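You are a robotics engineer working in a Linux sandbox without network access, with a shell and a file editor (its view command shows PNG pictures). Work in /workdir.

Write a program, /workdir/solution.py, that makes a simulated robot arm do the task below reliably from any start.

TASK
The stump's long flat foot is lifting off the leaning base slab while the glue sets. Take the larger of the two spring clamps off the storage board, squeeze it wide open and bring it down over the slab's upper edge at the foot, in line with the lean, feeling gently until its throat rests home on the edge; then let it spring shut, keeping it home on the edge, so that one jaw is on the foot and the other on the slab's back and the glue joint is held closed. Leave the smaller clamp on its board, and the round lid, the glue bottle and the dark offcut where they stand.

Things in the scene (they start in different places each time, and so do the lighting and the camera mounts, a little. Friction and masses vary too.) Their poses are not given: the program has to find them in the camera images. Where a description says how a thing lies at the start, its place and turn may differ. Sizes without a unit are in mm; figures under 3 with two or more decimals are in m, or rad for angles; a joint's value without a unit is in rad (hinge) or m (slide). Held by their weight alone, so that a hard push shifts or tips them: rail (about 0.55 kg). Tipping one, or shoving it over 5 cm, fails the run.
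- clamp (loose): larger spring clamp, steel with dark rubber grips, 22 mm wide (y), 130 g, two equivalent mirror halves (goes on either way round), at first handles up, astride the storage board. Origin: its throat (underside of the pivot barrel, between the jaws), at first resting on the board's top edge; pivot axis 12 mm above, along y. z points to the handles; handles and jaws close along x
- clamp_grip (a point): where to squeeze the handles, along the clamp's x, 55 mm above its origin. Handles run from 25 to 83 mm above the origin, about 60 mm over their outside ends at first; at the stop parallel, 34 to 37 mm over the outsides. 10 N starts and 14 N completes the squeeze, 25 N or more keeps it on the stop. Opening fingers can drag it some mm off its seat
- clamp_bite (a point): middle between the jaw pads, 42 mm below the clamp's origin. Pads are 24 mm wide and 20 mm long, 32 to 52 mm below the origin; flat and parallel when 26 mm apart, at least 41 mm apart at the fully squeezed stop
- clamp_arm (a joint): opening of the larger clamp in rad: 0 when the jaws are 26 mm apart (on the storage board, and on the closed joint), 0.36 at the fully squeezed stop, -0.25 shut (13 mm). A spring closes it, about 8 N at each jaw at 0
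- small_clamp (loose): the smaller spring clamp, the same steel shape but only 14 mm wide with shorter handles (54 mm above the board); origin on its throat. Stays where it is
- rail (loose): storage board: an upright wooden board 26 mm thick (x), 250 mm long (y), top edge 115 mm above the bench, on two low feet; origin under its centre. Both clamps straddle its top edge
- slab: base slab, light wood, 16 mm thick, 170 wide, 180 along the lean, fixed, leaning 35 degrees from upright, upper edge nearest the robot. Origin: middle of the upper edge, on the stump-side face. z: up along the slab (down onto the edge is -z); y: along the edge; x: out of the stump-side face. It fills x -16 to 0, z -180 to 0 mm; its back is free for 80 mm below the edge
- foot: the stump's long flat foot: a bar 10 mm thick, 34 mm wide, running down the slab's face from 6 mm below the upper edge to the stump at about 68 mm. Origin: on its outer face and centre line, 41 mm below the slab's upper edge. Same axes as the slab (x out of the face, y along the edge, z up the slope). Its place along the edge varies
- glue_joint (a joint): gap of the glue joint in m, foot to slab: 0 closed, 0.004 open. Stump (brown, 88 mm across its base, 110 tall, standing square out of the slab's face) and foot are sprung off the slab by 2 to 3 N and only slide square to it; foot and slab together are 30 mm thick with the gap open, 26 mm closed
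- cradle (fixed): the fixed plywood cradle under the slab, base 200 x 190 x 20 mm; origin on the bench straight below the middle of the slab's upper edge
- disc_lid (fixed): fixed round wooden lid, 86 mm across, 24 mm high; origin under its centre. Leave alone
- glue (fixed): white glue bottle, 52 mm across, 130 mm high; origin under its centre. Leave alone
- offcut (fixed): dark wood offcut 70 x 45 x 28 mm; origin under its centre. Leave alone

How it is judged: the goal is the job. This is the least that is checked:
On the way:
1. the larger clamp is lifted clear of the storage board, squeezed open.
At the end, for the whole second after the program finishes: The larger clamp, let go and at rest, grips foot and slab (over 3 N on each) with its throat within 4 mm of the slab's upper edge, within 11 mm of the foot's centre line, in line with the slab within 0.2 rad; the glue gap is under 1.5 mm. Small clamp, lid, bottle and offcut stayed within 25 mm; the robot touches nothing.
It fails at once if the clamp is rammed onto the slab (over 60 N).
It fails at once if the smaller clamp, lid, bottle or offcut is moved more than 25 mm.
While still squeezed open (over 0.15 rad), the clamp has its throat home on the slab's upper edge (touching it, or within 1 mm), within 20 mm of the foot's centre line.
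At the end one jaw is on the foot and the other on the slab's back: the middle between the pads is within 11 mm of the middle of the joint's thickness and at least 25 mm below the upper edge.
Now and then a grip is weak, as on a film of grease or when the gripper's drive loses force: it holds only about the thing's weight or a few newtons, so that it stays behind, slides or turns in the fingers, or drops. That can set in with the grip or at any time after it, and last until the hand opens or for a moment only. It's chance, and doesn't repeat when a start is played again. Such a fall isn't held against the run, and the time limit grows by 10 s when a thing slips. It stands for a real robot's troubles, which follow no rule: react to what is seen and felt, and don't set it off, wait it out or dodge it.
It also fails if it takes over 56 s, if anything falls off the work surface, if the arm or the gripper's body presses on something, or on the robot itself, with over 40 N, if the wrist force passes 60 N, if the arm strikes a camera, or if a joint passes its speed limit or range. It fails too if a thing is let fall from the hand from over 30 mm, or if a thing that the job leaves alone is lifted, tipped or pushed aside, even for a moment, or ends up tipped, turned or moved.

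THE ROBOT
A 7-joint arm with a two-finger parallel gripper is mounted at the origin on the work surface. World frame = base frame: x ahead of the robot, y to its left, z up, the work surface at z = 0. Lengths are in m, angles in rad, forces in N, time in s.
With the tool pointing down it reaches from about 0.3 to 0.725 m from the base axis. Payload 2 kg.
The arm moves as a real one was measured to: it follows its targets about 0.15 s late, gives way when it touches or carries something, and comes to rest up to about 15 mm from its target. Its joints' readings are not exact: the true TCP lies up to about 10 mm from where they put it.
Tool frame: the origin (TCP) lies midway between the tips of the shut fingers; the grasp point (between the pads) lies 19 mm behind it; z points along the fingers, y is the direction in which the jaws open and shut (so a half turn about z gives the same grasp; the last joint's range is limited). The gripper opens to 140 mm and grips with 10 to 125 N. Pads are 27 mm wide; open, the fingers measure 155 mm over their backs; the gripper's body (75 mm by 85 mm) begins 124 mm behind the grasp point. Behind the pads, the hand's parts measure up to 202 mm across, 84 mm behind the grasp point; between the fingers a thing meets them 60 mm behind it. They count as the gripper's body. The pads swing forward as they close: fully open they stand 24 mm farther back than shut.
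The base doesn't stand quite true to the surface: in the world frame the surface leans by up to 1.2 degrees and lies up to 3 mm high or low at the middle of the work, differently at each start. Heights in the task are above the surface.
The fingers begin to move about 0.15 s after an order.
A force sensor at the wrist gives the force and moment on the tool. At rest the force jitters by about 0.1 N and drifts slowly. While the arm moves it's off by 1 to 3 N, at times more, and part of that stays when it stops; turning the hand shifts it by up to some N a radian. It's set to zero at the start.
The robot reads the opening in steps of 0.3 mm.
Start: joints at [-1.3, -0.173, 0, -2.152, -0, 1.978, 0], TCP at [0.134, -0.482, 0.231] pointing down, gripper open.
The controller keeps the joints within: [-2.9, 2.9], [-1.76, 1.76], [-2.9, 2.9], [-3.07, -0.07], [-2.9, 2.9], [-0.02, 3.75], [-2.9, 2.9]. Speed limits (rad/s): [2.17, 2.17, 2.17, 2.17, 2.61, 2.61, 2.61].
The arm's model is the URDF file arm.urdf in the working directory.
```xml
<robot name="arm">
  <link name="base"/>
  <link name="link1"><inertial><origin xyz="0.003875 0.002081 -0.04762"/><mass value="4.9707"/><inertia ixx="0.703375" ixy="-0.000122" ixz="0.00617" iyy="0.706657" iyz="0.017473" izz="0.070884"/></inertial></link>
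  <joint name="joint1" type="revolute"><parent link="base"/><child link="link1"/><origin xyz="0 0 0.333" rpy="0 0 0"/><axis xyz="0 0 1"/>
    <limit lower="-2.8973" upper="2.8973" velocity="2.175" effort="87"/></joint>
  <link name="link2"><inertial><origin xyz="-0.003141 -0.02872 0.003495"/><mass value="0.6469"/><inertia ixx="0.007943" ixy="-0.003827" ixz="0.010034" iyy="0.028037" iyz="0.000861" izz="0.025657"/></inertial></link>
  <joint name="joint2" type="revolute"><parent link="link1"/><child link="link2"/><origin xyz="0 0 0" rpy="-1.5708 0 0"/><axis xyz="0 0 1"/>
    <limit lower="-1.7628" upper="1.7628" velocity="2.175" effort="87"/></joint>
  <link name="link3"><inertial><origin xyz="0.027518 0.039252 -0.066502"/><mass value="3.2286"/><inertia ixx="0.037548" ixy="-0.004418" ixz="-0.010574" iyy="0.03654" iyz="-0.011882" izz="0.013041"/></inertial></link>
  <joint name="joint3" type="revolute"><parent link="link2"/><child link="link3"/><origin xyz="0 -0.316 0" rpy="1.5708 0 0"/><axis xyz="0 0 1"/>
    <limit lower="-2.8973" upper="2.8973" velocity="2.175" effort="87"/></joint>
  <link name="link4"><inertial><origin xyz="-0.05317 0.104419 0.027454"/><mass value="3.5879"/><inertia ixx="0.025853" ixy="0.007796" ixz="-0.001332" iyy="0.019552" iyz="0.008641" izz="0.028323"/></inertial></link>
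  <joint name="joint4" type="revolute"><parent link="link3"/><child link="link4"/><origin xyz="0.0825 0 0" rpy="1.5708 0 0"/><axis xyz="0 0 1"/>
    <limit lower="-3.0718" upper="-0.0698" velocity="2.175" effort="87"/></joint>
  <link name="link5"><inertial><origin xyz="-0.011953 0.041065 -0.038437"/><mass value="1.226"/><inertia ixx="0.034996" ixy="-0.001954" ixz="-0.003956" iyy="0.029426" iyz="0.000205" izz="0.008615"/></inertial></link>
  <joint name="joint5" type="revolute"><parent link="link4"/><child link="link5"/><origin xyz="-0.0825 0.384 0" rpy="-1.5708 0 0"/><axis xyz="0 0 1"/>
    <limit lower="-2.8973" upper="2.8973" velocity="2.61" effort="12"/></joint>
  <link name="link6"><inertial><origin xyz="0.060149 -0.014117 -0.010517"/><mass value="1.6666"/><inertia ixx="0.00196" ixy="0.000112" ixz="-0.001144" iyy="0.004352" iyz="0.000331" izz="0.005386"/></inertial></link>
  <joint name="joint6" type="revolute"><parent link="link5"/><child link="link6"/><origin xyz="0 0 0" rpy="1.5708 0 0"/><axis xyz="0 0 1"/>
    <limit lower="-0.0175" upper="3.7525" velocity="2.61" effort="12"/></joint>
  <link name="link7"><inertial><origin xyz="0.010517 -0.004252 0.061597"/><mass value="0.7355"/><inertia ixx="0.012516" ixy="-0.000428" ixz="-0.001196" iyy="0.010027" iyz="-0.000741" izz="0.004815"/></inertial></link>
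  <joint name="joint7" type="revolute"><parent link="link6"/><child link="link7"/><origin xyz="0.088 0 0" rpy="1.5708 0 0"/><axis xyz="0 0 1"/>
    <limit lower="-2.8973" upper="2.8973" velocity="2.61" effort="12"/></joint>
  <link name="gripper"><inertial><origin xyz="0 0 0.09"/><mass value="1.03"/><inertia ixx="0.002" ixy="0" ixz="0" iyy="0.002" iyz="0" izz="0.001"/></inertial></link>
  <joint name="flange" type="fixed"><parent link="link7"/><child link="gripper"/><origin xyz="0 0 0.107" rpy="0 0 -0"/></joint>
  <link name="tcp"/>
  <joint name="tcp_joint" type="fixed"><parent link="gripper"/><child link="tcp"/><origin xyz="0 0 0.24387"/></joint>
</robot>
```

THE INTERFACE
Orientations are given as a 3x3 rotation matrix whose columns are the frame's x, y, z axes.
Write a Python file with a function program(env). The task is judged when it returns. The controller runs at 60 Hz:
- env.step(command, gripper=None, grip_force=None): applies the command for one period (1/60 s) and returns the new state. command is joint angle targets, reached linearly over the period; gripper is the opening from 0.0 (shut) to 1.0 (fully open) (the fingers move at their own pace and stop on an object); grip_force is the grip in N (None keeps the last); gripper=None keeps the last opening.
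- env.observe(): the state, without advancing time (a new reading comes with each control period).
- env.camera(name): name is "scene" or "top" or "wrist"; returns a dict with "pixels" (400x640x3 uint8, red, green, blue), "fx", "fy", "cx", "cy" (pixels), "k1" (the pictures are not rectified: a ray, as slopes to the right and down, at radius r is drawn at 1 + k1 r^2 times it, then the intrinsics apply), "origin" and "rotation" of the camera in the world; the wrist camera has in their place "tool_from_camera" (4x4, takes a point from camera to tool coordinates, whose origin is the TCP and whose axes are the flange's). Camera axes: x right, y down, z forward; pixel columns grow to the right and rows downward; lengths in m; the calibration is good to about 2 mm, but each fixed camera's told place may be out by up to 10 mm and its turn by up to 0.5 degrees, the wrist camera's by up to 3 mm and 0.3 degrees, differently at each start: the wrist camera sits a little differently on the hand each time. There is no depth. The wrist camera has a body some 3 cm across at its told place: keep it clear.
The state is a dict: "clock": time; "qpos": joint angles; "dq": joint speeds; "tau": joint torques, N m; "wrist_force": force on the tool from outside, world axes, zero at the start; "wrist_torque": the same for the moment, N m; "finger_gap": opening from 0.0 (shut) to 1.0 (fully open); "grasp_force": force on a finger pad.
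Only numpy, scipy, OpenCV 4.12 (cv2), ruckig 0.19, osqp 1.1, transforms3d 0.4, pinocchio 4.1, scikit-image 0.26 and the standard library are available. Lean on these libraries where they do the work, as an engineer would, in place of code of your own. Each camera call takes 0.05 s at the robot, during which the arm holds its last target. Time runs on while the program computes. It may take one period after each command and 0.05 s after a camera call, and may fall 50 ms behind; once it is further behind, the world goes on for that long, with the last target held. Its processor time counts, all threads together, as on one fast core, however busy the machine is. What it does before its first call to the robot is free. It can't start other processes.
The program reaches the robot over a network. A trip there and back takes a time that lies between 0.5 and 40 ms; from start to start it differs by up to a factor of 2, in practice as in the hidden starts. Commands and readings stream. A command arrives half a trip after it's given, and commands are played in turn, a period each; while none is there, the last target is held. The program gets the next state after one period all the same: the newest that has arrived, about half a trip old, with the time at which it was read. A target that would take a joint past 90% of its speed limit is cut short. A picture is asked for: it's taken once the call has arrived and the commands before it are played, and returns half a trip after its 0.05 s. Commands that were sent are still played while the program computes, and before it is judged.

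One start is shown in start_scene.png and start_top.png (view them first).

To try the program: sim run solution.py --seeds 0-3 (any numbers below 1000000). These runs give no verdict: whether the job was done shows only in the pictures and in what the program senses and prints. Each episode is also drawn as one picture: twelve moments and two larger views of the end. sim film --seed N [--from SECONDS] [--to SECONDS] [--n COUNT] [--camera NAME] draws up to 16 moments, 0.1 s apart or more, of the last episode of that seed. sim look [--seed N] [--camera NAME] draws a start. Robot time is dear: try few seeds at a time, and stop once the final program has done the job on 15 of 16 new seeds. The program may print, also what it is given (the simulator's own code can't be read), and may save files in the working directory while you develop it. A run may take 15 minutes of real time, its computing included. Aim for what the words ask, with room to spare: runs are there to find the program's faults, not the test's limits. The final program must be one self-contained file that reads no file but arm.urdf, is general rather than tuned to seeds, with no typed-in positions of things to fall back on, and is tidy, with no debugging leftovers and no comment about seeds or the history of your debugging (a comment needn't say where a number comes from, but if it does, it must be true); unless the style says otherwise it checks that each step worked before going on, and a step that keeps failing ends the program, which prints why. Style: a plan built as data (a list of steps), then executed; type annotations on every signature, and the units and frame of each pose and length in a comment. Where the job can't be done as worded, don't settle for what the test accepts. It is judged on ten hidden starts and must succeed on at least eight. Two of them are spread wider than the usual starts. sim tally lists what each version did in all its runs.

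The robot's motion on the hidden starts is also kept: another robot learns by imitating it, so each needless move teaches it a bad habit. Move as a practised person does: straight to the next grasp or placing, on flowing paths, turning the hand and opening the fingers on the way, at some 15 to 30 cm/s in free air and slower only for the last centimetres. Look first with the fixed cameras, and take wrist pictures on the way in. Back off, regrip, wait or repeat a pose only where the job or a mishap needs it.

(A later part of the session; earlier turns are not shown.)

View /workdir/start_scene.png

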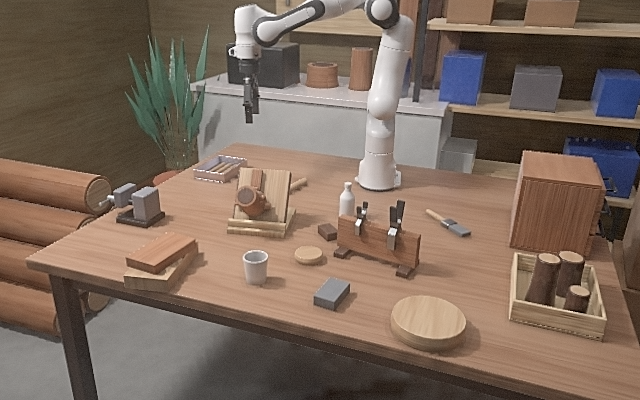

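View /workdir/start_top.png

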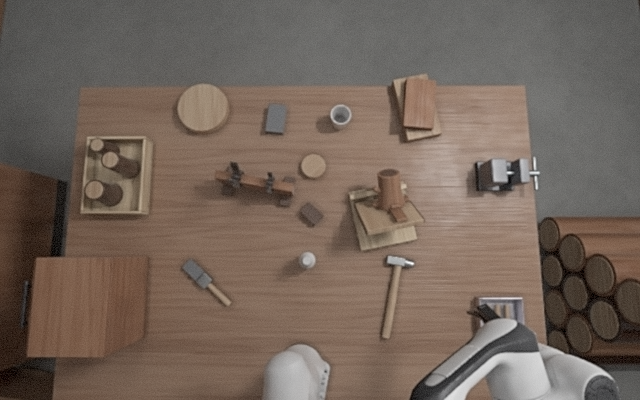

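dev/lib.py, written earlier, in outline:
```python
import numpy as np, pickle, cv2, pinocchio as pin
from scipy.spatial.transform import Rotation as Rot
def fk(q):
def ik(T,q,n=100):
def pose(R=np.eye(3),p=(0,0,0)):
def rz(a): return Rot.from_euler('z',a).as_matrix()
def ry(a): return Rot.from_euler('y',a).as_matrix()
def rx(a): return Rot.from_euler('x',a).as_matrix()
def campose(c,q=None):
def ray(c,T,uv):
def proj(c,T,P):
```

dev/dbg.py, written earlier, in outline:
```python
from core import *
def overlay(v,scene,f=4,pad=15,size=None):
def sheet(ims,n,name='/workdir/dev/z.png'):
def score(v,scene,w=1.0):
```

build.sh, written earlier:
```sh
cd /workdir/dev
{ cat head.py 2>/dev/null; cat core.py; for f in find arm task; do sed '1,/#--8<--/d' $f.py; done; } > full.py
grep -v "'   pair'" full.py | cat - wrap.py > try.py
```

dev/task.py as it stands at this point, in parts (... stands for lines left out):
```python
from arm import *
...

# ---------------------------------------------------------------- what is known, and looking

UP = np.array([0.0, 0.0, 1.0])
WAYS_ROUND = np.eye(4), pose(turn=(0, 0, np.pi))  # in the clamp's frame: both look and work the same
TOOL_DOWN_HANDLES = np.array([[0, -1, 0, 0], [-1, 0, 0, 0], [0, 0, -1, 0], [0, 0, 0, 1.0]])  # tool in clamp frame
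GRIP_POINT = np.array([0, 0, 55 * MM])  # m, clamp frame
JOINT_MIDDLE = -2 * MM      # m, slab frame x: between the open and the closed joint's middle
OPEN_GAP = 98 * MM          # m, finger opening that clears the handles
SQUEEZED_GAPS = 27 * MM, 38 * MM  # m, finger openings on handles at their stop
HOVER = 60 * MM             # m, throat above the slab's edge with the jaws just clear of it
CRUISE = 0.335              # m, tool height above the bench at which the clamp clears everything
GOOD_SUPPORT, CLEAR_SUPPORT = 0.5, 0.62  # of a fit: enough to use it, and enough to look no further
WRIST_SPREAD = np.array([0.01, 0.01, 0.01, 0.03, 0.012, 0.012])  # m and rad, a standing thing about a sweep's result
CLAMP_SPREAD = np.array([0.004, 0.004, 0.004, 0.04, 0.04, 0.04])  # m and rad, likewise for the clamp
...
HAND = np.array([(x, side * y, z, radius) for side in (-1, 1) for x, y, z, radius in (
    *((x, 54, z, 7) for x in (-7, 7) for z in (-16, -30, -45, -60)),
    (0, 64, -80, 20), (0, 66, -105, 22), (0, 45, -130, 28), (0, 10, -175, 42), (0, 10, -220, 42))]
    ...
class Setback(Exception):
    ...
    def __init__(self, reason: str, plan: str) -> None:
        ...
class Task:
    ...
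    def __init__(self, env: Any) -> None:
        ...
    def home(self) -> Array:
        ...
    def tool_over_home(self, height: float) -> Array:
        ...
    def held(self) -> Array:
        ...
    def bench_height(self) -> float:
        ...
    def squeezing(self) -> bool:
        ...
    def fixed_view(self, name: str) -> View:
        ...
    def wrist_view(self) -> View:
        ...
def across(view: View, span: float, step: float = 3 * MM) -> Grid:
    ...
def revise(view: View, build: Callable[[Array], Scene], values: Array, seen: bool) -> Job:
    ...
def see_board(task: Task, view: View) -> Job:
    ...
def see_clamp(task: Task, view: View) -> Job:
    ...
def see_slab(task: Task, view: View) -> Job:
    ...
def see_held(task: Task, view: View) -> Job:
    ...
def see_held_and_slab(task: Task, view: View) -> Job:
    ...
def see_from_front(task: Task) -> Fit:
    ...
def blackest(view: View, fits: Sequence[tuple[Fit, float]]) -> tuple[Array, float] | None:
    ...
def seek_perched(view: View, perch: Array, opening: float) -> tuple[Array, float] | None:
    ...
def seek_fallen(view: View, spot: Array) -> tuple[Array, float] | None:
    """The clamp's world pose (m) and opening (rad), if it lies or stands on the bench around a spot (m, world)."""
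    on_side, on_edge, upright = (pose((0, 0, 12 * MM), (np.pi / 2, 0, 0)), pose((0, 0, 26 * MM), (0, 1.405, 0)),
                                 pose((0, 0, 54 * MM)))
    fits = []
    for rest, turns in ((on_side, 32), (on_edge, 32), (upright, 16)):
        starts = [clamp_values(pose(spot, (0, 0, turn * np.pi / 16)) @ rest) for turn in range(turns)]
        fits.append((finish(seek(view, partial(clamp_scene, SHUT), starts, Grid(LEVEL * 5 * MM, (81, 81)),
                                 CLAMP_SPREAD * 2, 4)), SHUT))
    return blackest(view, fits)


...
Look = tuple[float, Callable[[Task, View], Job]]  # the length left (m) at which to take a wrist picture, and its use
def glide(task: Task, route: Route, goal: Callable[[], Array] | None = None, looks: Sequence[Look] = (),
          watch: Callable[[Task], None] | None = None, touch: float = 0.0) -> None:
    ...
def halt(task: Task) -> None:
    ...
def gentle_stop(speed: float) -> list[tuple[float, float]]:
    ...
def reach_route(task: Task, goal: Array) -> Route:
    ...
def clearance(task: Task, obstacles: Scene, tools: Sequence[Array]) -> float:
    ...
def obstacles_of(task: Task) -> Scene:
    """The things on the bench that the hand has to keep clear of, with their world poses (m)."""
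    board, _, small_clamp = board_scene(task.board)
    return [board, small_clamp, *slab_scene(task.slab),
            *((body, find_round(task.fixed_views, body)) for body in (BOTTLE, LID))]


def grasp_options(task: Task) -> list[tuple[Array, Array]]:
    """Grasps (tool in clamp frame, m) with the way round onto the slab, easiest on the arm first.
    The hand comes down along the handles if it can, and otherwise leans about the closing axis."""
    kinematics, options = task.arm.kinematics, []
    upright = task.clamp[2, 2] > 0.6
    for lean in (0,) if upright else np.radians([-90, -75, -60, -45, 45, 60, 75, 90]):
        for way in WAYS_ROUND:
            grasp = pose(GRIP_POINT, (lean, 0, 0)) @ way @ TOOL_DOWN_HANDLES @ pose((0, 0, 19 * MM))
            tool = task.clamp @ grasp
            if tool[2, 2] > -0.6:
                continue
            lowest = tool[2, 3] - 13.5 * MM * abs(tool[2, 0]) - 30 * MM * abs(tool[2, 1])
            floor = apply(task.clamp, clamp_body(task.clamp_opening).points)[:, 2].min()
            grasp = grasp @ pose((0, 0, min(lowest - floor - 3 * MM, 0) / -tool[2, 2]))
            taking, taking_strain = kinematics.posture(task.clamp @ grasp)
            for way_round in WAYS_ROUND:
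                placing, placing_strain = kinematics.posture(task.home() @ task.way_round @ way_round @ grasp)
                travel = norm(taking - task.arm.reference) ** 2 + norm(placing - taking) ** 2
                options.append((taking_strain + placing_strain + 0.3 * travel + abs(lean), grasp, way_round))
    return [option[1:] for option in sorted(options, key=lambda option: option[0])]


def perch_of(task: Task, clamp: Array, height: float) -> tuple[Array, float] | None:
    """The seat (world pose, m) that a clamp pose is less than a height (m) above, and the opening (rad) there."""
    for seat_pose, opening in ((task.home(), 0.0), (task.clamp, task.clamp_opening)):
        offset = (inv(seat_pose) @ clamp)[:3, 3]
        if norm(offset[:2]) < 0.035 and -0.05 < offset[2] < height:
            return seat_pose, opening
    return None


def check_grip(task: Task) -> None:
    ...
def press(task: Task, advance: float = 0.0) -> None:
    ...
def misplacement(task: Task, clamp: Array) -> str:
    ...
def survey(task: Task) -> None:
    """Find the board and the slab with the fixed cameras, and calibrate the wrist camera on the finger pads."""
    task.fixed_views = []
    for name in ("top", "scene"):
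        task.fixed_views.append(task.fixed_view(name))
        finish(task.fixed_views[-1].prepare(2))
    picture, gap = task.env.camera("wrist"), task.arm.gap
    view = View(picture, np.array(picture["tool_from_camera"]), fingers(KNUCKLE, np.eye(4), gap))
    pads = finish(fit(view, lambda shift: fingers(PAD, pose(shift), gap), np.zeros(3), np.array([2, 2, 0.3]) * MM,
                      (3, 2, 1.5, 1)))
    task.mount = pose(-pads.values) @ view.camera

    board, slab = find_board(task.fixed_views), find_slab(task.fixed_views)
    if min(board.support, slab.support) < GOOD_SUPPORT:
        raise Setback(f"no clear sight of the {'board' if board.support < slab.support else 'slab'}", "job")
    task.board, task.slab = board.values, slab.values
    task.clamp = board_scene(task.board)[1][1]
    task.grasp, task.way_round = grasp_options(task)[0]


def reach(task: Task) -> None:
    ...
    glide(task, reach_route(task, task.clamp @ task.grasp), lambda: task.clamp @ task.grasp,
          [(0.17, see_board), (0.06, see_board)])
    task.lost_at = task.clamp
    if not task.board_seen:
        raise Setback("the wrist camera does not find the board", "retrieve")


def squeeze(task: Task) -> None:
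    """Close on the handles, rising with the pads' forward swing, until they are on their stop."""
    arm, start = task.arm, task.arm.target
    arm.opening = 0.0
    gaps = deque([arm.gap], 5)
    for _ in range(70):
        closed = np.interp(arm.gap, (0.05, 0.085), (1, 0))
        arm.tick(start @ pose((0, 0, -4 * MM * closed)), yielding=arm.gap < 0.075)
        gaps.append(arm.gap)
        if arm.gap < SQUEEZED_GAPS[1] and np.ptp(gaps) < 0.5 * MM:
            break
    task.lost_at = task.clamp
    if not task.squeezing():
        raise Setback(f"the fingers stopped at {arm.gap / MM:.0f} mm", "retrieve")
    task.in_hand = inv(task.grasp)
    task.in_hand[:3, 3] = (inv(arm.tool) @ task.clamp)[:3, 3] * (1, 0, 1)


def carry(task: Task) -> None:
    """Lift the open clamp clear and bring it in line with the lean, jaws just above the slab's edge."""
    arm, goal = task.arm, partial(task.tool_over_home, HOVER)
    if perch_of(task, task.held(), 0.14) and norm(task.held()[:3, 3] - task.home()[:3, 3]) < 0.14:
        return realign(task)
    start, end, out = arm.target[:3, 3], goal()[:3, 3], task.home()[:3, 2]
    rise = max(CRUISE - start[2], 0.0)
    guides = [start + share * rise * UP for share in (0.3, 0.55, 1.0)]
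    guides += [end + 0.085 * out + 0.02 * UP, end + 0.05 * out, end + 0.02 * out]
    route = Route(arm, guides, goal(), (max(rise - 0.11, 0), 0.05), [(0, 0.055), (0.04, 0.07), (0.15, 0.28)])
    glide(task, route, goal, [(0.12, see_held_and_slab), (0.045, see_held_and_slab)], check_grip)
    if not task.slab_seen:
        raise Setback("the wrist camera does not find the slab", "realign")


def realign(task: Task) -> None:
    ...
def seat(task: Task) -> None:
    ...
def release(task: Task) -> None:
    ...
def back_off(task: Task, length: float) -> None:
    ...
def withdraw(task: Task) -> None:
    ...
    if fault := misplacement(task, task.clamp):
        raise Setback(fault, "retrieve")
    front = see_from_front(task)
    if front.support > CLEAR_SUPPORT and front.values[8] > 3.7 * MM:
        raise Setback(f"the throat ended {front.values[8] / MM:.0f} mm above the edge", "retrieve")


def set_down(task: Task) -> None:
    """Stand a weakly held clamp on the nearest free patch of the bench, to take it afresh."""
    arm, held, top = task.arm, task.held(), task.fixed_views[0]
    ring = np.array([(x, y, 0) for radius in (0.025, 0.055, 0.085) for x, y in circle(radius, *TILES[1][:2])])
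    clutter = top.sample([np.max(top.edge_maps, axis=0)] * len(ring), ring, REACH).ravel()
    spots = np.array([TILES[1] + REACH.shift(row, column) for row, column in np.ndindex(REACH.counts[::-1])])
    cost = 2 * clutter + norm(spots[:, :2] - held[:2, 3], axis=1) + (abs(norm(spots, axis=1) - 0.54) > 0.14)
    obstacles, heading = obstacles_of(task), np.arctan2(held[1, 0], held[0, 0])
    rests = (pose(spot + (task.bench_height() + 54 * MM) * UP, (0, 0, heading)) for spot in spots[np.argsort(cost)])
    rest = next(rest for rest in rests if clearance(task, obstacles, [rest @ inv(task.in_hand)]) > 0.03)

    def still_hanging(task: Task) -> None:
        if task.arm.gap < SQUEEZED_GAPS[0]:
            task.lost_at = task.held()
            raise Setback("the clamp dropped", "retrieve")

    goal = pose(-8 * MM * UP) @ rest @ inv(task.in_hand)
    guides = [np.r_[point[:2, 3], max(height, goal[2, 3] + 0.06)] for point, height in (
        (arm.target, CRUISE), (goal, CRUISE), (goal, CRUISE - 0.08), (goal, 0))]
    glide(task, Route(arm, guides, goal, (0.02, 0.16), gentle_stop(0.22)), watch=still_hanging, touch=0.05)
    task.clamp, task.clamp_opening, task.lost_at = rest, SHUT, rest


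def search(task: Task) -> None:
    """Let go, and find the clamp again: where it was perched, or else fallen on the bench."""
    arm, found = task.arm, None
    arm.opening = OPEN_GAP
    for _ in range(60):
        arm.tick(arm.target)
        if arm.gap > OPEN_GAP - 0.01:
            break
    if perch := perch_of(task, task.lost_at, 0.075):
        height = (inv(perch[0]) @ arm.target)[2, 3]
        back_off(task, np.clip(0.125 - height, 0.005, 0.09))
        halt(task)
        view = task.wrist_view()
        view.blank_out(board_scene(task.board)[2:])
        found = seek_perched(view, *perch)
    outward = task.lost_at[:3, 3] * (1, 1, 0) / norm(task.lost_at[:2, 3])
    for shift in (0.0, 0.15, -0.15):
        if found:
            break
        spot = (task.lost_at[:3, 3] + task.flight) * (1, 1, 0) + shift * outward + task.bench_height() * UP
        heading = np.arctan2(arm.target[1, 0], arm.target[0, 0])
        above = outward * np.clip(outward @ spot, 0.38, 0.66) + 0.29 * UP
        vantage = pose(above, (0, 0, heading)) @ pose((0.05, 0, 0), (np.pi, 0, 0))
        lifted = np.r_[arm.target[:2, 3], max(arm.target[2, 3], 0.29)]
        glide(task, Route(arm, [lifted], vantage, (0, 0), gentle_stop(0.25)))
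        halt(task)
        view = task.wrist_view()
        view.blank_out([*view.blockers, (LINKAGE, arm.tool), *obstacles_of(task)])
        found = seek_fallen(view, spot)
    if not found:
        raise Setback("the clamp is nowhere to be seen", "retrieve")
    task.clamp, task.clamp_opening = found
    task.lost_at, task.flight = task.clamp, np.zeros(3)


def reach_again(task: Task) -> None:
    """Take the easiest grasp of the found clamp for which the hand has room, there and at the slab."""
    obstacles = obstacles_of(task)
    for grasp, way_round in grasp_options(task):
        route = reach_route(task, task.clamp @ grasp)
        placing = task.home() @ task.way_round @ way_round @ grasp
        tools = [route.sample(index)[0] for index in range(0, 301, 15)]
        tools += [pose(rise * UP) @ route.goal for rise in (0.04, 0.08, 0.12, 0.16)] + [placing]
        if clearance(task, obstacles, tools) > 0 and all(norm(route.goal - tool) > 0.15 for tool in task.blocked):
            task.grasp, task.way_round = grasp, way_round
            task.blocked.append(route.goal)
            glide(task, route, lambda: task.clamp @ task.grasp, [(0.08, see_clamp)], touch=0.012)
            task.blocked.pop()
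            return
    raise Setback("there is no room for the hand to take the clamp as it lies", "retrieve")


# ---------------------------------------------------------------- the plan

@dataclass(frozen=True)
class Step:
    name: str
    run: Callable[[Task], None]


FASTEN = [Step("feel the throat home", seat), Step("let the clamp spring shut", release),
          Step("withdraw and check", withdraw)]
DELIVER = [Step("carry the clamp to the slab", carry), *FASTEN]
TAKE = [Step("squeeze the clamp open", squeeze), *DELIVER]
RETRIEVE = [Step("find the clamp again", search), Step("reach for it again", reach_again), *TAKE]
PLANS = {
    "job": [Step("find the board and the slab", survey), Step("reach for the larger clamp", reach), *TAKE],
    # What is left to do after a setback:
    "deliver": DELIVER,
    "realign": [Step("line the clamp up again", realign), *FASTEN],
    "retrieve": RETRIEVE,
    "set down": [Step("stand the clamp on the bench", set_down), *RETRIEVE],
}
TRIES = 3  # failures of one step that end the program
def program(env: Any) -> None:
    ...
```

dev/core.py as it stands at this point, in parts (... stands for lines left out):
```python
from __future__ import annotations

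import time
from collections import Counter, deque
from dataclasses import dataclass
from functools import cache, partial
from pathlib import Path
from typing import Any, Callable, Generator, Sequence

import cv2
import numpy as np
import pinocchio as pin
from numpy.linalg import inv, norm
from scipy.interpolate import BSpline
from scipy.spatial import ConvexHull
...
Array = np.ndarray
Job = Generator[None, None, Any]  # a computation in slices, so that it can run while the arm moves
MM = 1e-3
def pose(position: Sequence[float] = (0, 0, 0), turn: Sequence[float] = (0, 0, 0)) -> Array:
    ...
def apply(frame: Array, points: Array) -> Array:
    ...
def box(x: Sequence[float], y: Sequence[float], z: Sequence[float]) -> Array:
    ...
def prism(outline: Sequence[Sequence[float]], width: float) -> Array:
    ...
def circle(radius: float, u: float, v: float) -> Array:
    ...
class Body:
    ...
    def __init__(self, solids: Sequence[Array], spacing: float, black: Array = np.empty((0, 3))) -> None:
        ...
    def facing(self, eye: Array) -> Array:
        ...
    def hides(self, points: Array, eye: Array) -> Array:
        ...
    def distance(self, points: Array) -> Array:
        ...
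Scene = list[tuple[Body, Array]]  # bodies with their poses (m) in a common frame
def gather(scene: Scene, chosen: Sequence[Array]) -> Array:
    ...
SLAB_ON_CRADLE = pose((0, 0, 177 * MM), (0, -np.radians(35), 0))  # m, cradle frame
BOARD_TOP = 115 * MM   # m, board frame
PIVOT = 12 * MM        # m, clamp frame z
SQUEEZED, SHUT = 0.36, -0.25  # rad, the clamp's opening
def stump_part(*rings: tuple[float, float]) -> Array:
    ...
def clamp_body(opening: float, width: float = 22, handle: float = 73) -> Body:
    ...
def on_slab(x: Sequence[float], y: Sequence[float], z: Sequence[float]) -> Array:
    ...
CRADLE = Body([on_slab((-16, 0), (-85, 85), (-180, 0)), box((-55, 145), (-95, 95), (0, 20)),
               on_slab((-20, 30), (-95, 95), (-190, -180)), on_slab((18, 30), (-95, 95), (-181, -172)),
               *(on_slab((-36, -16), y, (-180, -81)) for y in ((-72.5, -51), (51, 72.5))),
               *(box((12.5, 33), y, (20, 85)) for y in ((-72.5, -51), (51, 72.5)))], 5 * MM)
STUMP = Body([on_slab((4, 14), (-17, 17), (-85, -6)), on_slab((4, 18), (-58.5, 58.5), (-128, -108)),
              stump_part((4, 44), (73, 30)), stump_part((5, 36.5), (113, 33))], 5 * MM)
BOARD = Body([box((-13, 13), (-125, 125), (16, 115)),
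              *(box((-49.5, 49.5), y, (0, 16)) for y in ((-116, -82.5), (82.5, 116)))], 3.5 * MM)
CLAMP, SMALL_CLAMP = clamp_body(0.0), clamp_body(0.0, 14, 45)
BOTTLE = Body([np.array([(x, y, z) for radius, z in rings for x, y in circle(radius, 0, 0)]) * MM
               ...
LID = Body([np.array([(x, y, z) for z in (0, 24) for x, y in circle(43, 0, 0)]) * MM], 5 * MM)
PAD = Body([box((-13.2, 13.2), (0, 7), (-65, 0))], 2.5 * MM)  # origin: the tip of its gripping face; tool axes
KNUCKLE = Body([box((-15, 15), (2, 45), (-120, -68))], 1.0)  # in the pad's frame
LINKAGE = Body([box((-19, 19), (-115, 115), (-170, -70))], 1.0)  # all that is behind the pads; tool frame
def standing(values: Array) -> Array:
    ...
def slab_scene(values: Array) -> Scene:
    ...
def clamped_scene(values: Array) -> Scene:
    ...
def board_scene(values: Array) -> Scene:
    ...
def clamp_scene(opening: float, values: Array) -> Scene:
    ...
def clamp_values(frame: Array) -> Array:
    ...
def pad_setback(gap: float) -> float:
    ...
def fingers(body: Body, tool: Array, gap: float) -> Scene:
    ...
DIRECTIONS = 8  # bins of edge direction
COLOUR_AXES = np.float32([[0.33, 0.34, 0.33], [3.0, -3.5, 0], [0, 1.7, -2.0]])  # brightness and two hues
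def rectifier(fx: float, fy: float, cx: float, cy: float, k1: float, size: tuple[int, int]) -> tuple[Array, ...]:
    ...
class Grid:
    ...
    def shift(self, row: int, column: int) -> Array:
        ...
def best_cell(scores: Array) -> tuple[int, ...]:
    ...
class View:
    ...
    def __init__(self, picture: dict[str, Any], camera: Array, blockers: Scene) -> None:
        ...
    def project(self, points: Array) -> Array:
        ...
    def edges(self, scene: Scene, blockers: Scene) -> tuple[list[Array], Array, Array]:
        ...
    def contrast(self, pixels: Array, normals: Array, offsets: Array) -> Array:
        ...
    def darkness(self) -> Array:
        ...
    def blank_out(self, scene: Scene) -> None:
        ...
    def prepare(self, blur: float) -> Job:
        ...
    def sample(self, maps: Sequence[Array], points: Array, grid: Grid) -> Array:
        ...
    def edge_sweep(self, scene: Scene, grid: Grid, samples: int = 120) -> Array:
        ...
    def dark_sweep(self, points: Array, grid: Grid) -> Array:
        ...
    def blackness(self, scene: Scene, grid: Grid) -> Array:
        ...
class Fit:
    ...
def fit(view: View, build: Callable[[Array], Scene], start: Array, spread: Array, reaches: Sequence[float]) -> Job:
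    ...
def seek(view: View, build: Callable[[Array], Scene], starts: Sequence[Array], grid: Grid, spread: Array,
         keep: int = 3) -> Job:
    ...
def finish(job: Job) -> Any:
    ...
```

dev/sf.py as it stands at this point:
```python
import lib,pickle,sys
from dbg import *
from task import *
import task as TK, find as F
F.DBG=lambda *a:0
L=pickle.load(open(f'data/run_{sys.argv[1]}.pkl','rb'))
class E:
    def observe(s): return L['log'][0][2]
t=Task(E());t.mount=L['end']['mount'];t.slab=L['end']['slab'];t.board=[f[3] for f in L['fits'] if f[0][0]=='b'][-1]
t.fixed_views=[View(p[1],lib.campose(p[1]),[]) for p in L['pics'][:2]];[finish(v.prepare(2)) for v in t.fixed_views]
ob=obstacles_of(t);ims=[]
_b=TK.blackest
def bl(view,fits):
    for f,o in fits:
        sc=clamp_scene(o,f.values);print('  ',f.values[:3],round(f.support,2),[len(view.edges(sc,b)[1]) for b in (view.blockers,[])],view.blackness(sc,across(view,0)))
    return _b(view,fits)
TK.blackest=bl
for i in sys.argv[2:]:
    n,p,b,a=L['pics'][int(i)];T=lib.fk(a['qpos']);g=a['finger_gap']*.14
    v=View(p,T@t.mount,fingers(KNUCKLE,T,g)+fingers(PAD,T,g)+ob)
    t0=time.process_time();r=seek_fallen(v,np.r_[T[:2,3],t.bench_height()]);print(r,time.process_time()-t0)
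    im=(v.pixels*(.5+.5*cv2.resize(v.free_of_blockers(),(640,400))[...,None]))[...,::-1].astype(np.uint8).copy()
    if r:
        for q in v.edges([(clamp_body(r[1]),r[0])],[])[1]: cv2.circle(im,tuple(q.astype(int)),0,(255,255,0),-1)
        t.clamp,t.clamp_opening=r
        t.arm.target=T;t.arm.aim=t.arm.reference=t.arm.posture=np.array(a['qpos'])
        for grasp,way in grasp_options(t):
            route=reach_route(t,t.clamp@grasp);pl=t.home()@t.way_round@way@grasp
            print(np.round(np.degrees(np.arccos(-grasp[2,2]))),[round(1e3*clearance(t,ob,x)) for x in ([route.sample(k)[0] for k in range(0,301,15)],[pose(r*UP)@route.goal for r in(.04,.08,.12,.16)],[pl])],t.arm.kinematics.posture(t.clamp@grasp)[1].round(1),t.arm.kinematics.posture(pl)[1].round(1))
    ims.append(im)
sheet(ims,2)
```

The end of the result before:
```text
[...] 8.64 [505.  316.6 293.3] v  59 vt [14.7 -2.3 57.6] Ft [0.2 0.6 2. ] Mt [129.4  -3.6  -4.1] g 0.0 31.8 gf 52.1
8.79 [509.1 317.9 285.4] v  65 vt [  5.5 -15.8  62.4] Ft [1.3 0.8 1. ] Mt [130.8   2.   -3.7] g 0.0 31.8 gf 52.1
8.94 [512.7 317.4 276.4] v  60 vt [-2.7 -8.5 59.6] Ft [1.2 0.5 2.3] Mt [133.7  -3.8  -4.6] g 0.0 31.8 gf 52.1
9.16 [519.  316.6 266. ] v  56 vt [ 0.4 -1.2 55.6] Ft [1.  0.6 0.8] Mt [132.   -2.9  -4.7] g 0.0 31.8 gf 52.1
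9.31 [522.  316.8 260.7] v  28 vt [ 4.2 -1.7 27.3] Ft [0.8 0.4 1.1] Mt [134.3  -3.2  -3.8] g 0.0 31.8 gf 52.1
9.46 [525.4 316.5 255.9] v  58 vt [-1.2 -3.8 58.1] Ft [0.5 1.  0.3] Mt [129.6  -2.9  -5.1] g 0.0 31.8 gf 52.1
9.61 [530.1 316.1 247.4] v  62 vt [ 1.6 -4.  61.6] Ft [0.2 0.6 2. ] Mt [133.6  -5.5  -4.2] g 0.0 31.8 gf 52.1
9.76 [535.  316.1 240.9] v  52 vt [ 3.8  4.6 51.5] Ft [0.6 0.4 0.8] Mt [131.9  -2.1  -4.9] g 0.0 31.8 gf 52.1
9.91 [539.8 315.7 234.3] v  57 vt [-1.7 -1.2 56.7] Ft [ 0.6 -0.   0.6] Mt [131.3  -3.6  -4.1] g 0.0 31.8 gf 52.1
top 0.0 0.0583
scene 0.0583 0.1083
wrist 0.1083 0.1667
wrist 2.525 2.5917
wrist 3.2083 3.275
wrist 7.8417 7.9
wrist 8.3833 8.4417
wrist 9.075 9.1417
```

```bash
cd /workdir/dev; python - <<'E'
def rep(a,b):
    global s
    assert s.count(a)>=1,a
    s=s.replace(a,b)
s=open('task.py').read()
rep('''    def still_hanging(task: Task) -> None:
        if task.arm.gap < SQUEEZED_GAPS[0]:
            task.lost_at = task.held()
            raise Setback("the clamp dropped", "retrieve")
''','''    gaps = deque([arm.gap], 12)

    def still_hanging(task: Task) -> None:
        gaps.append(arm.gap)
        task.lost_at, task.flight = task.held(), np.zeros(3)
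        if arm.gap < SQUEEZED_GAPS[0]:
            raise Setback("the clamp dropped", "retrieve")
        if max(gaps) < SQUEEZED_GAPS[1]:
            raise Setback("the grip is firm again", "deliver")
''')
open('task.py','w').write(s)
E
echo '{"v":1,"fault":{"step":"carry","after":1.6,"for":20,"gap":68}}' > cfg.json; sh build.sh; cd ..; sim run dev/try.py --seeds 4
```

```text
seed 4: ran (21.18 s, 1.01 s of it while the program computed)
  peaks (forces smoothed over 0.04 s; joint_speed as a share of its limit): {'wrist_N': 9.92, 'joint_speed': 0.53}
  printed:
       2.77 board_scene 0.70 [ 0.5995 -0.3491  0.002 ] d [  9.5 -17.3   2.  -32.6 -39.6  10.1  -0.3  -0.8]
       3.37 board_scene 0.71 [ 0.5986 -0.3457  0.0027] d [-1.   3.4  0.7  5.1  2.5  0.4  1.   0.5]
       4.65 squeeze [ 0.1  0.   0.  -0.5 -1.3  1.3] F [ 0.2  0.4 -0.3] gap 31.8
       FAULT 6.2667
    6.7 s, carry the clamp to the slab: the grip is too weak to keep the clamp open
       10.51 clamp-0.25 0.74 [ 0.5467 -0.1289  0.0604] d [  0.3   0.5 -75.6 -18.4  19.2  -8. ]
       10.92 clamp-0.25 0.74 [ 0.5466 -0.1291  0.0604] d [ -0.4   0.4 -75.8 -20.   22.8  -2.4]
       12.42 squeeze [ 1.8  0.   0.  -9.2 -3.7  1.3] F [ 0.2 -0.7  2.5] gap 32.1
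       14.93 clamp0.36 0.74 [0.517  0.2153 0.2952] d [  3.8  -2.   -4.7   0.1 -45.5  -1.5]
       15.03 slab_scene 0.72 [0.5814 0.2863 0.0088] d [-5.8 18.4  8.8 25.6  4.3 -6.5  0.3]
       15.44 clamp0.36 0.65 [0.5164 0.3034 0.2731] d [ 0.1  0.6  2.  -3.2 -3.2  9.8]
       15.49 slab_scene 0.75 [0.5788 0.2888 0.0074] d [-2.7  2.5 -1.4 -1.7  4.9 -5.8 -0.7]
       16.15 clamp0.36 0.61 [0.5364 0.3118 0.2384] d [ 0.4  0.1  0.7 -1.7 -1.8 -5.1]
       16.18 slab_scene 0.73 [0.5771 0.2903 0.0061] d [-1.7  1.4 -1.3  2.5  2.5  2.7  0.3]
       17.68 clamp0.36 0.67 [0.5701 0.3096 0.1866] d [ 0.5  1.   3.1 -1.8 -1.2 -7.5]
       17.73 slab_scene 0.71 [0.575  0.2905 0.0047] d [-2.1  0.2 -1.3 -3.1 -2.4  1.5 -0.3]
       17.73 seat [-0.4  0.1  6.5 -6.1 -1.4 -7. ] F [3.2 1.3 7.5] gap 32.1
       18.73 release [-1.9  0.2 -5.9 -6.5  3.8 -4.1] F [-0.3 -0.2  1.5] gap 72.8
       19.45 clamp0.00 0.74 [0.5724 0.3109 0.1844] d [ -0.7   0.5 -52.7  10.8 -11.1  14.9]
       19.45 slab_scene 0.74 [0.5768 0.2903 0.0019] d [ 1.8 -0.2 -2.9  6.5 -0.  12.8  0.3]
       19.45 slab_scene 0.67 [0.5651 0.2798 0.0157] d [-11.7 -10.5  13.9  38.9 -40.4 -12.8  -0.9]
       front [ -1.   -0.3 -34.1] 0.70
       final [ 0.9 -1.   8.6  5.5  6.8  2.8]
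    19.5 s: the clamp is on the joint.
    saved 22
seed 4 drawn, picture: /workdir/pics/film_41_4.png
1 run
```

```bash
cd /workdir; sim film --seed 4 --from 6.3 --to 13.5 --n 12; echo '{"v":1,"fault":{"step":"carry","after":1.9,"for":0.3,"gap":95,"hide":1}}' > dev/cfg.json; sim run dev/try.py --seeds 9
```

```text
picture: /workdir/pics/part_0_4.png
seed 9: ran (16.19 s, 1.77 s of it while the program computed)
  peaks (forces smoothed over 0.04 s; joint_speed as a share of its limit): {'wrist_N': 7.84, 'joint_speed': 0.51}
  printed:
       3.83 board_scene 0.68 [0.4872 0.2461 0.0012] d [  7.  -12.5   1.2 -22.4 -21.7   7.8  -1.   -1.7]
       4.47 board_scene 0.69 [0.4853 0.2493 0.0007] d [-2.   3.2 -0.5  2.8 -4.  -1.7  0.3 -0.4]
       5.75 squeeze [ 0.3  0.   0.   1.6 -1.4  0.5] F [-0.1 -0.3 -0.6] gap 31.6
       FAULT 7.65
    8.2 s, carry the clamp to the slab: the clamp slipped
       10.43 clamp-0.25 0.72 [ 0.5137 -0.2897  0.0022] d [ -85.2  -56.  -243.8 1158.5 1444.2  968.2]
       10.43 clamp-0.25 0.51 [ 0.5132 -0.2768  0.0192] d [  -81.5   -43.6  -226.9  1924.9   -29.4 -2151.9]
       10.43 clamp-0.25 0.54 [ 0.5113 -0.27    0.064 ] d [ -81.1  -36.3 -182.2 -151.1  -37.1  125. ]
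    10.5 s, reach for it again: there is no room for the hand to take the clamp as it lies
       12.54 clamp-0.25 0.75 [ 0.5128 -0.2925 -0.006 ] d [ -87.1  -57.6 -342.4 1149.  1407.2 1024.1]
    12.6 s, reach for it again: there is no room for the hand to take the clamp as it lies
       14.25 clamp-0.25 0.78 [ 0.5126 -0.2929 -0.011 ] d [ -87.   -57.1 -436.2 1209.8 1449.6  989.7]
    14.3 s, reach for it again: there is no room for the hand to take the clamp as it lies
    Giving up: 'reach for it again' failed 3 times, at last because there is no room for the hand to take the clamp as it lies.
    saved 23
seed 9 drawn, picture: /workdir/pics/film_42_9.png
1 run
```

View /workdir/pics/part_0_4.png

View /workdir/pics/film_42_9.png

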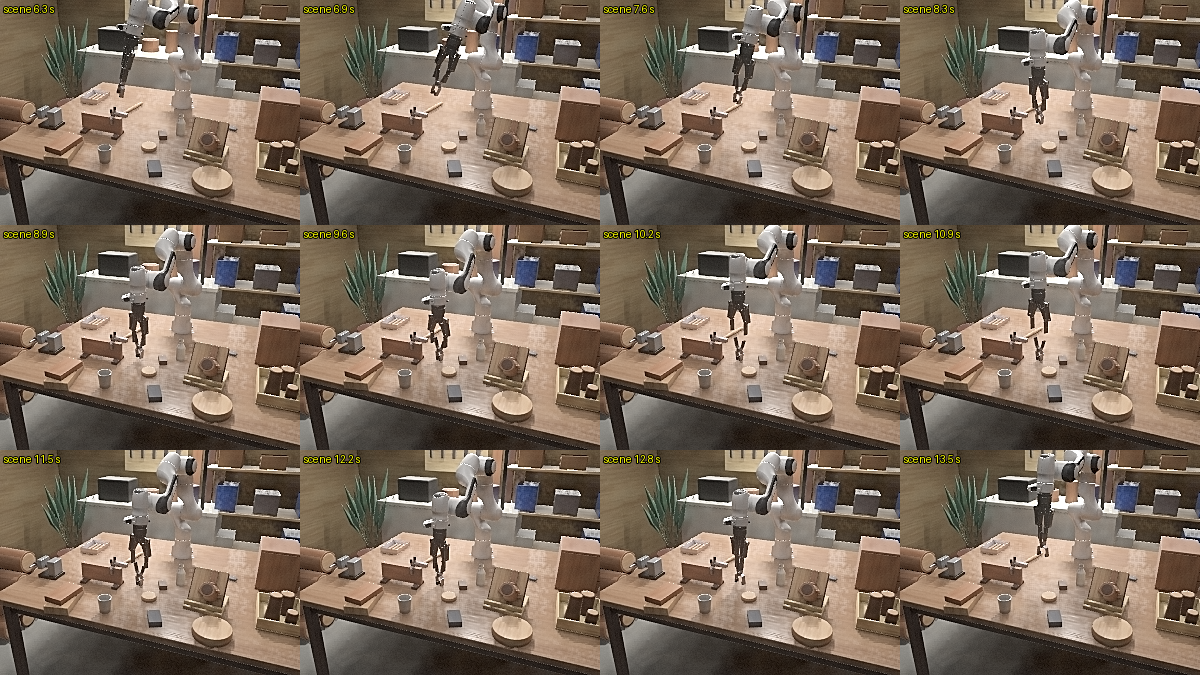

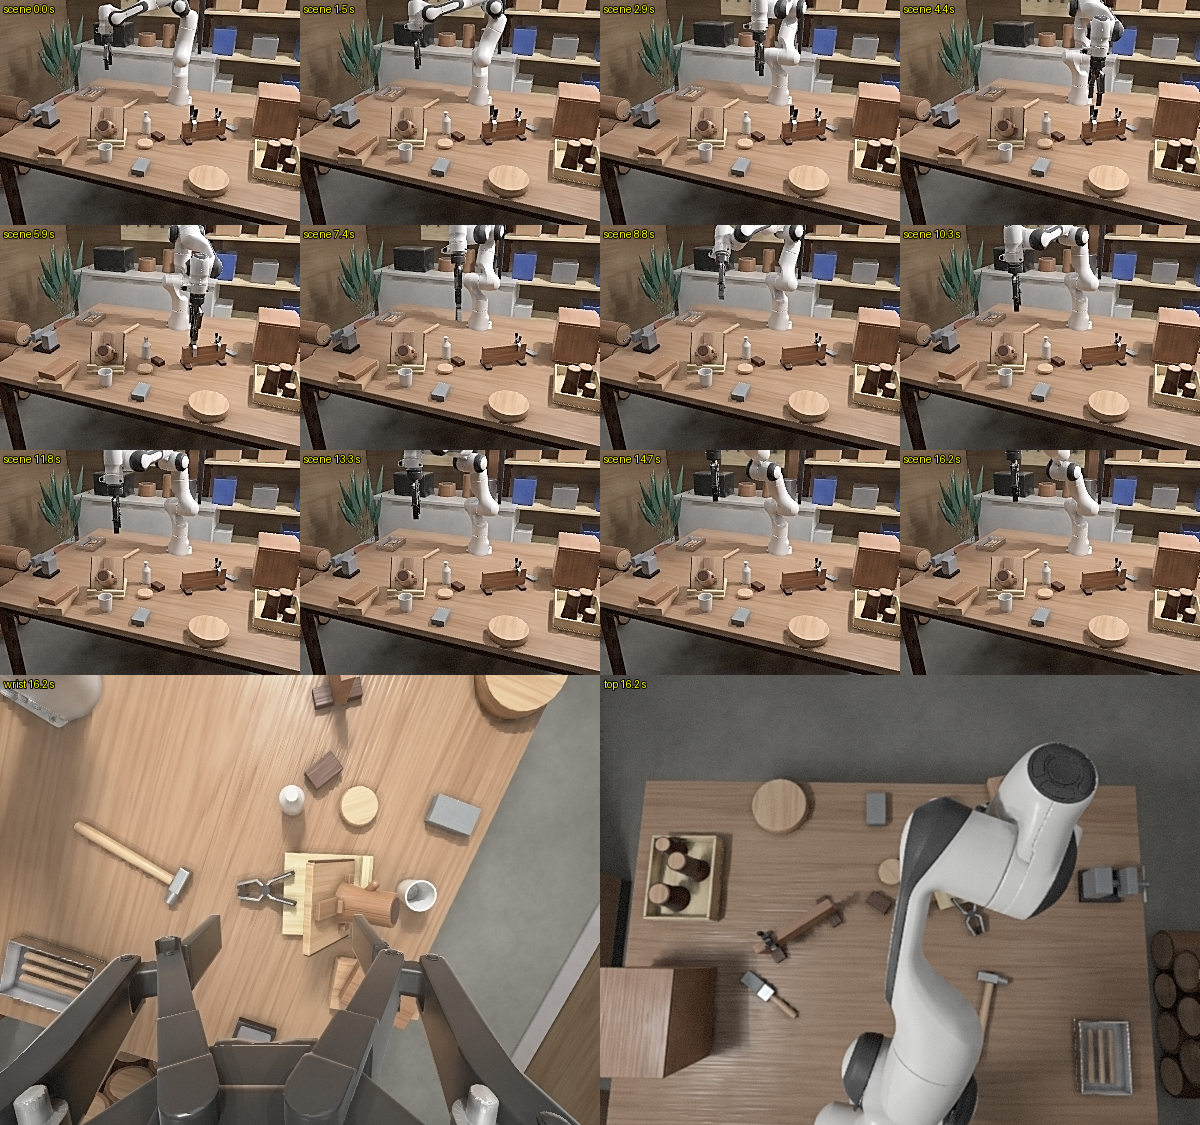

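```bash
cd /workdir/dev; export OMP_NUM_THREADS=1 OPENBLAS_NUM_THREADS=1; python - <<'E'
def rep(a,b):
    global s
    assert s.count(a)>=1,a
    s=s.replace(a,b)
def between(a,b,new):
    global s
    i=s.index(a);j=s.index(b);s=s[:i]+new+s[j:]
s=open('task.py').read()
between("def grasp_options","def perch_of",'''def grasps_from_above(task: Task, spot: Array, leans: Sequence[float]) -> list[tuple[Array, float]]:
    """Grasps (tool in clamp frame, m) that close along the x axis of a spot (pose in the clamp's frame), each with its
    lean (rad) about that axis; only those that come from above, and drawn back as far as the bench demands."""
    floor, grasps = apply(task.clamp, clamp_body(task.clamp_opening).points)[:, 2].min(), []
    for lean, side, way in product(leans, (-1, 1) if any(leans) else (1,), WAYS_ROUND):
        grasp = spot @ pose(turn=(side * lean, 0, 0)) @ way @ TOOL_DOWN_HANDLES @ pose((0, 0, 19 * MM))
        tool = task.clamp @ grasp
        if tool[2, 2] < -0.6:
            lowest = tool[2, 3] - 13.5 * MM * abs(tool[2, 0]) - 30 * MM * abs(tool[2, 1])
            grasps.append((grasp @ pose((0, 0, min(lowest - floor - 3 * MM, 0) / -tool[2, 2])), lean))
    return grasps


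def handle_grasps(task: Task) -> list[tuple[Array, Array]]:
    """Grasps of the handles (tool in clamp frame, m) with the way round onto the slab, easiest on the arm first."""
    kinematics, options = task.arm.kinematics, []
    leans = [0.0] if task.clamp[2, 2] > 0.6 else np.radians([45, 60, 75, 90])
    for grasp, lean in grasps_from_above(task, pose(GRIP_POINT), leans):
        taking, taking_strain = kinematics.posture(task.clamp @ grasp)
        for way_round in WAYS_ROUND:
            placing, placing_strain = kinematics.posture(task.home() @ task.way_round @ way_round @ grasp)
            travel = norm(taking - task.arm.reference) ** 2 + norm(placing - taking) ** 2
            options.append((taking_strain + placing_strain + 0.3 * travel + lean, grasp, way_round))
    return [option[1:] for option in sorted(options, key=lambda option: option[0])]


def try_reach(task: Task, obstacles: Scene, grasp: Array) -> bool:
    """Bring the open hand to a grasp (tool in clamp frame, m), unless it has no room there."""
    route = reach_route(task, task.clamp @ grasp)
    tools = [route.sample(index)[0] for index in range(0, 301, 15)]
    tools += [pose(rise * UP) @ route.goal for rise in (0.04, 0.08, 0.12, 0.16)]
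    if clearance(task, obstacles, tools) < 0 or any(norm(route.goal - tool) < 0.15 for tool in task.blocked):
        return False
    task.grasp = grasp
    task.blocked.append(route.goal)
    glide(task, route, lambda: task.clamp @ grasp, [(0.08, see_clamp)], touch=0.012)
    task.blocked.pop()
    return True


def close_fingers(task: Task) -> None:
    """Close on the clamp until the fingers stop, rising with the pads' forward swing, and note how it is held."""
    arm, start = task.arm, task.arm.target
    arm.opening = 0.0
    gaps = deque([arm.gap], 5)
    for _ in range(70):
        closed = np.interp(arm.gap, (0.05, 0.085), (1, 0))
        arm.tick(start @ pose((0, 0, -4 * MM * closed)), yielding=arm.gap < 0.075)
        gaps.append(arm.gap)
        if np.ptp(gaps) < 0.5 * MM and (arm.gap < SQUEEZED_GAPS[1] or arm.state["grasp_force"] > 0.8 * GRIP_FORCE):
            break
    task.lost_at = task.clamp
    task.in_hand = inv(task.grasp)
    task.in_hand[[0, 2], 3] = (inv(arm.tool) @ task.clamp)[[0, 2], 3]


def free_rest(task: Task) -> Array:
    """A world pose (m) for the held clamp on the nearest free patch of the bench: upright if the hand can stand it
    up, and otherwise as it lay."""
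    top, held, obstacles = task.fixed_views[0], task.held(), obstacles_of(task)
    ring = np.array([(x, y, 0) for radius in (0.025, 0.055, 0.085) for x, y in circle(radius, *TILES[1][:2])])
    clutter = top.sample([np.max(top.edge_maps, axis=0)] * len(ring), ring, REACH).ravel()
    spots = np.array([TILES[1] + REACH.shift(row, column) for row, column in np.ndindex(REACH.counts[::-1])])
    cost = 2 * clutter + norm(spots[:, :2] - held[:2, 3], axis=1) + (abs(norm(spots, axis=1) - 0.54) > 0.14)
    attitude = STANDING if task.in_hand[2, 2] < -0.6 else LYING[int(abs(task.clamp[2, 0]) > 0.7)]
    for spot in spots[np.argsort(cost)[:3000:3]]:
        rests = [pose(spot + task.bench_height() * UP, (0, 0, turn * np.pi / 6)) @ attitude @ way
                 for turn in range(12) for way in WAYS_ROUND]
        rest = max(rests, key=lambda rest: np.trace(rest[:3, :3].T @ held[:3, :3]))
        around = [pose(shift) @ rest @ inv(task.in_hand) for shift in box((-30, 30), (-30, 30), (0, 60))]
        if clearance(task, obstacles, around) > 0:
            return rest
    raise Setback("there is no free patch on the bench", "set down")


''')
rep("grasp_options(task)[0]","handle_grasps(task)[0]")
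between("def squeeze(","def carry(",'''def squeeze(task: Task) -> None:
    """Squeeze the handles onto their stop."""
    close_fingers(task)
    if not task.squeezing():
        raise Setback(f"the fingers stopped at {task.arm.gap / MM:.0f} mm", "retrieve")


''')
between("def set_down(","def search(",'''def set_down(task: Task) -> None:
    """Put the clamp down on a free patch of the bench, to take it afresh."""
    arm, rest = task.arm, free_rest(task)
    gaps = deque([arm.gap], 12)
    weak = arm.gap > SQUEEZED_GAPS[1] and norm(apply(task.in_hand, GRIP_POINT)) < 0.04

    def still_hanging(task: Task) -> None:
        gaps.append(arm.gap)
        task.lost_at, task.flight = task.held(), np.zeros(3)
        if arm.gap < 12 * MM:
            raise Setback("the clamp dropped", "retrieve")
        if weak and SQUEEZED_GAPS[0] < min(gaps) <= max(gaps) < SQUEEZED_GAPS[1]:
            raise Setback("the grip is firm again", "deliver")

    start, goal = arm.target, pose(-8 * MM * UP) @ rest @ inv(task.in_hand)
    guides = [np.r_[point[:2, 3], max(height, point[2, 3])] for point, height in (
        (start, CRUISE - 0.08), (start, CRUISE), (goal, CRUISE), (goal, CRUISE - 0.08), (goal, goal[2, 3] + 0.06))]
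    route = Route(arm, guides, goal, (max(CRUISE - 0.12 - start[2, 3], 0.02), 0.16), gentle_stop(0.22))
    glide(task, route, watch=still_hanging, touch=0.05)
    task.clamp, task.clamp_opening, task.lost_at = rest, SHUT, rest


''')
rep('''        height = (inv(perch[0]) @ arm.target)[2, 3]
        back_off(task, np.clip(0.125 - height, 0.005, 0.09))''','''        ahead = apply(inv(arm.target) @ perch[0], GRIP_POINT)[2]
        back_off(task, np.clip(0.07 - ahead, 0.005, 0.09))''')
between("def reach_again(","# ---------------------------------------------------------------- the plan",'''def reach_again(task: Task) -> None:
    """Take the easiest grasp of the handles for which the hand has room, both there and at the slab."""
    obstacles = obstacles_of(task)
    for grasp, way_round in handle_grasps(task):
        placing = task.home() @ task.way_round @ way_round @ grasp
        if clearance(task, obstacles, [placing]) > 0 and try_reach(task, obstacles, grasp):
            task.way_round = way_round
            return
    raise Setback("the hand cannot get at the handles as the clamp lies", "fetch")


def pinch(task: Task) -> None:
    """Take a fallen clamp by its middle; one that lies on its edge is taken aslant, so that it can be stood up."""
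    on_edge, obstacles = abs(task.clamp[2, 0]) > 0.7, obstacles_of(task)
    spot = pose((0, 0, PIVOT), (0, 0, np.pi / 2)) if on_edge else pose((0, 0, -5 * MM))
    grasps = grasps_from_above(task, spot, np.radians([45, 60, 75, 90, 105, 120, 135]))
    grasps.sort(key=lambda entry: task.arm.kinematics.posture(task.clamp @ entry[0])[1] + 10 * on_edge * entry[1])
    if not any(try_reach(task, obstacles, grasp) for grasp, _ in grasps):
        raise Setback("the hand has no room to take the clamp as it lies", "fetch")
    close_fingers(task)
    if task.arm.gap < 12 * MM:
        raise Setback("the fingers closed on nothing", "retrieve")


''')
rep('''    "set down": [Step("stand the clamp on the bench", set_down), *RETRIEVE],
''','''    "set down": SET_DOWN,
    "fetch": [Step("take the clamp by its middle", pinch), *SET_DOWN],
''')
rep("PLANS = {",'''SET_DOWN = [Step("put the clamp down in the open", set_down), *RETRIEVE]
PLANS = {''')
rep('''    on_side, on_edge, upright = (pose((0, 0, 12 * MM), (np.pi / 2, 0, 0)), pose((0, 0, 26 * MM), (0, 1.405, 0)),
                                 pose((0, 0, 54 * MM)))
    fits = []
    for rest, turns in ((on_side, 32), (on_edge, 32), (upright, 16)):''','''    fits = []
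    for rest, turns in ((LYING[0], 32), (LYING[1], 32), (STANDING, 16)):''')
rep("JOINT_MIDDLE =",'''STANDING = pose((0, 0, 54 * MM))  # m: the shut clamp on its jaw tips, in a frame on the bench
LYING = pose((0, 0, 12 * MM), (np.pi / 2, 0, 0)), pose((0, 0, 26 * MM), (0, 1.405, 0))  # likewise: on side, on edge
JOINT_MIDDLE =''')
open('task.py','w').write(s)
s=open('core.py').read()
rep("from pathlib","from itertools import product\nfrom pathlib")
open('core.py','w').write(s)
E
cat > sf.py <<'E'
import lib,pickle,sys
from dbg import *
from task import *
import task as TK, find as F
F.DBG=lambda *a:0
L=pickle.load(open(f'data/run_{sys.argv[1]}.pkl','rb'))
class E:
    def observe(s): return L['log'][0][2]
t=Task(E());t.mount=L['end']['mount'];t.slab=L['end']['slab'];t.board=[f[3] for f in L['fits'] if f[0][0]=='b'][-1]
t.fixed_views=[View(p[1],lib.campose(p[1]),[]) for p in L['pics'][:2]];[finish(v.prepare(2)) for v in t.fixed_views]
ob=obstacles_of(t)
n,p,b,a=L['pics'][int(sys.argv[2])];T=lib.fk(a['qpos']);g=a['finger_gap']*.14
v=View(p,T@t.mount,fingers(KNUCKLE,T,g)+fingers(PAD,T,g));v.blank_out([*v.blockers,(LINKAGE,T),*ob])
r=seek_fallen(v,np.r_[T[:2,3],t.bench_height()]);print(r)
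t.clamp,t.clamp_opening=r
t.arm.target=T;t.arm.aim=t.arm.reference=t.arm.posture=np.array(a['qpos']);t.arm.state=a
for grasp,lean in grasps_from_above(t,pose((0,0,-5*MM)),np.radians([45,60,75,90,105,120,135])):
    route=reach_route(t,t.clamp@grasp)
    print(np.round(np.degrees(lean)),[round(1e3*clearance(t,ob,x)) for x in ([route.sample(k)[0] for k in range(0,301,15)],[pose(r*UP)@route.goal for r in(.04,.08,.12,.16)])],t.arm.kinematics.posture(t.clamp@grasp)[1].round(1))
E
python sf.py 13 5; python sf.py 23 5
```

```text
(array([[ 0.1325, -0.0135, -0.9911,  0.541 ],
       [-0.9799,  0.1485, -0.133 ,  0.0371],
       [ 0.149 ,  0.9888,  0.0064,  0.0084],
       [ 0.    ,  0.    ,  0.    ,  1.    ]]), -0.25)
45.0 [-10, -17] 14.2
45.0 [-10, -17] 14.2
60.0 [-11, -11] 5.3
60.0 [-11, -11] 5.3
75.0 [-6, 3] 2.8
75.0 [-6, 3] 1.1
90.0 [-2, 10] 4.3
90.0 [-2, 10] 0.3
105.0 [-13, -1] 5.6
105.0 [-13, -1] 0.5
120.0 [-22, -10] 8.3
120.0 [-22, -10] 1.6
135.0 [-40, -21] 18.8
135.0 [-40, -21] 7.3
(array([[-0.3414,  0.0925,  0.9354,  0.5135],
       [ 0.9151,  0.2597,  0.3083, -0.29  ],
       [-0.2144,  0.9612, -0.1733,  0.0014],
       [ 0.    ,  0.    ,  0.    ,  1.    ]]), -0.25)
60.0 [-49, -31] 1.8
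60.0 [-49, -31] 3.7
75.0 [-20, -8] 0.8
75.0 [-20, -8] 2.5
90.0 [-11, 24] 0.6
90.0 [-11, 24] 1.6
105.0 [-10, 30] 0.8
105.0 [-10, 30] 0.8
120.0 [-12, 28] 1.8
120.0 [-12, 28] 1.8
135.0 [-13, 27] 6.6
135.0 [-13, 27] 3.6
```

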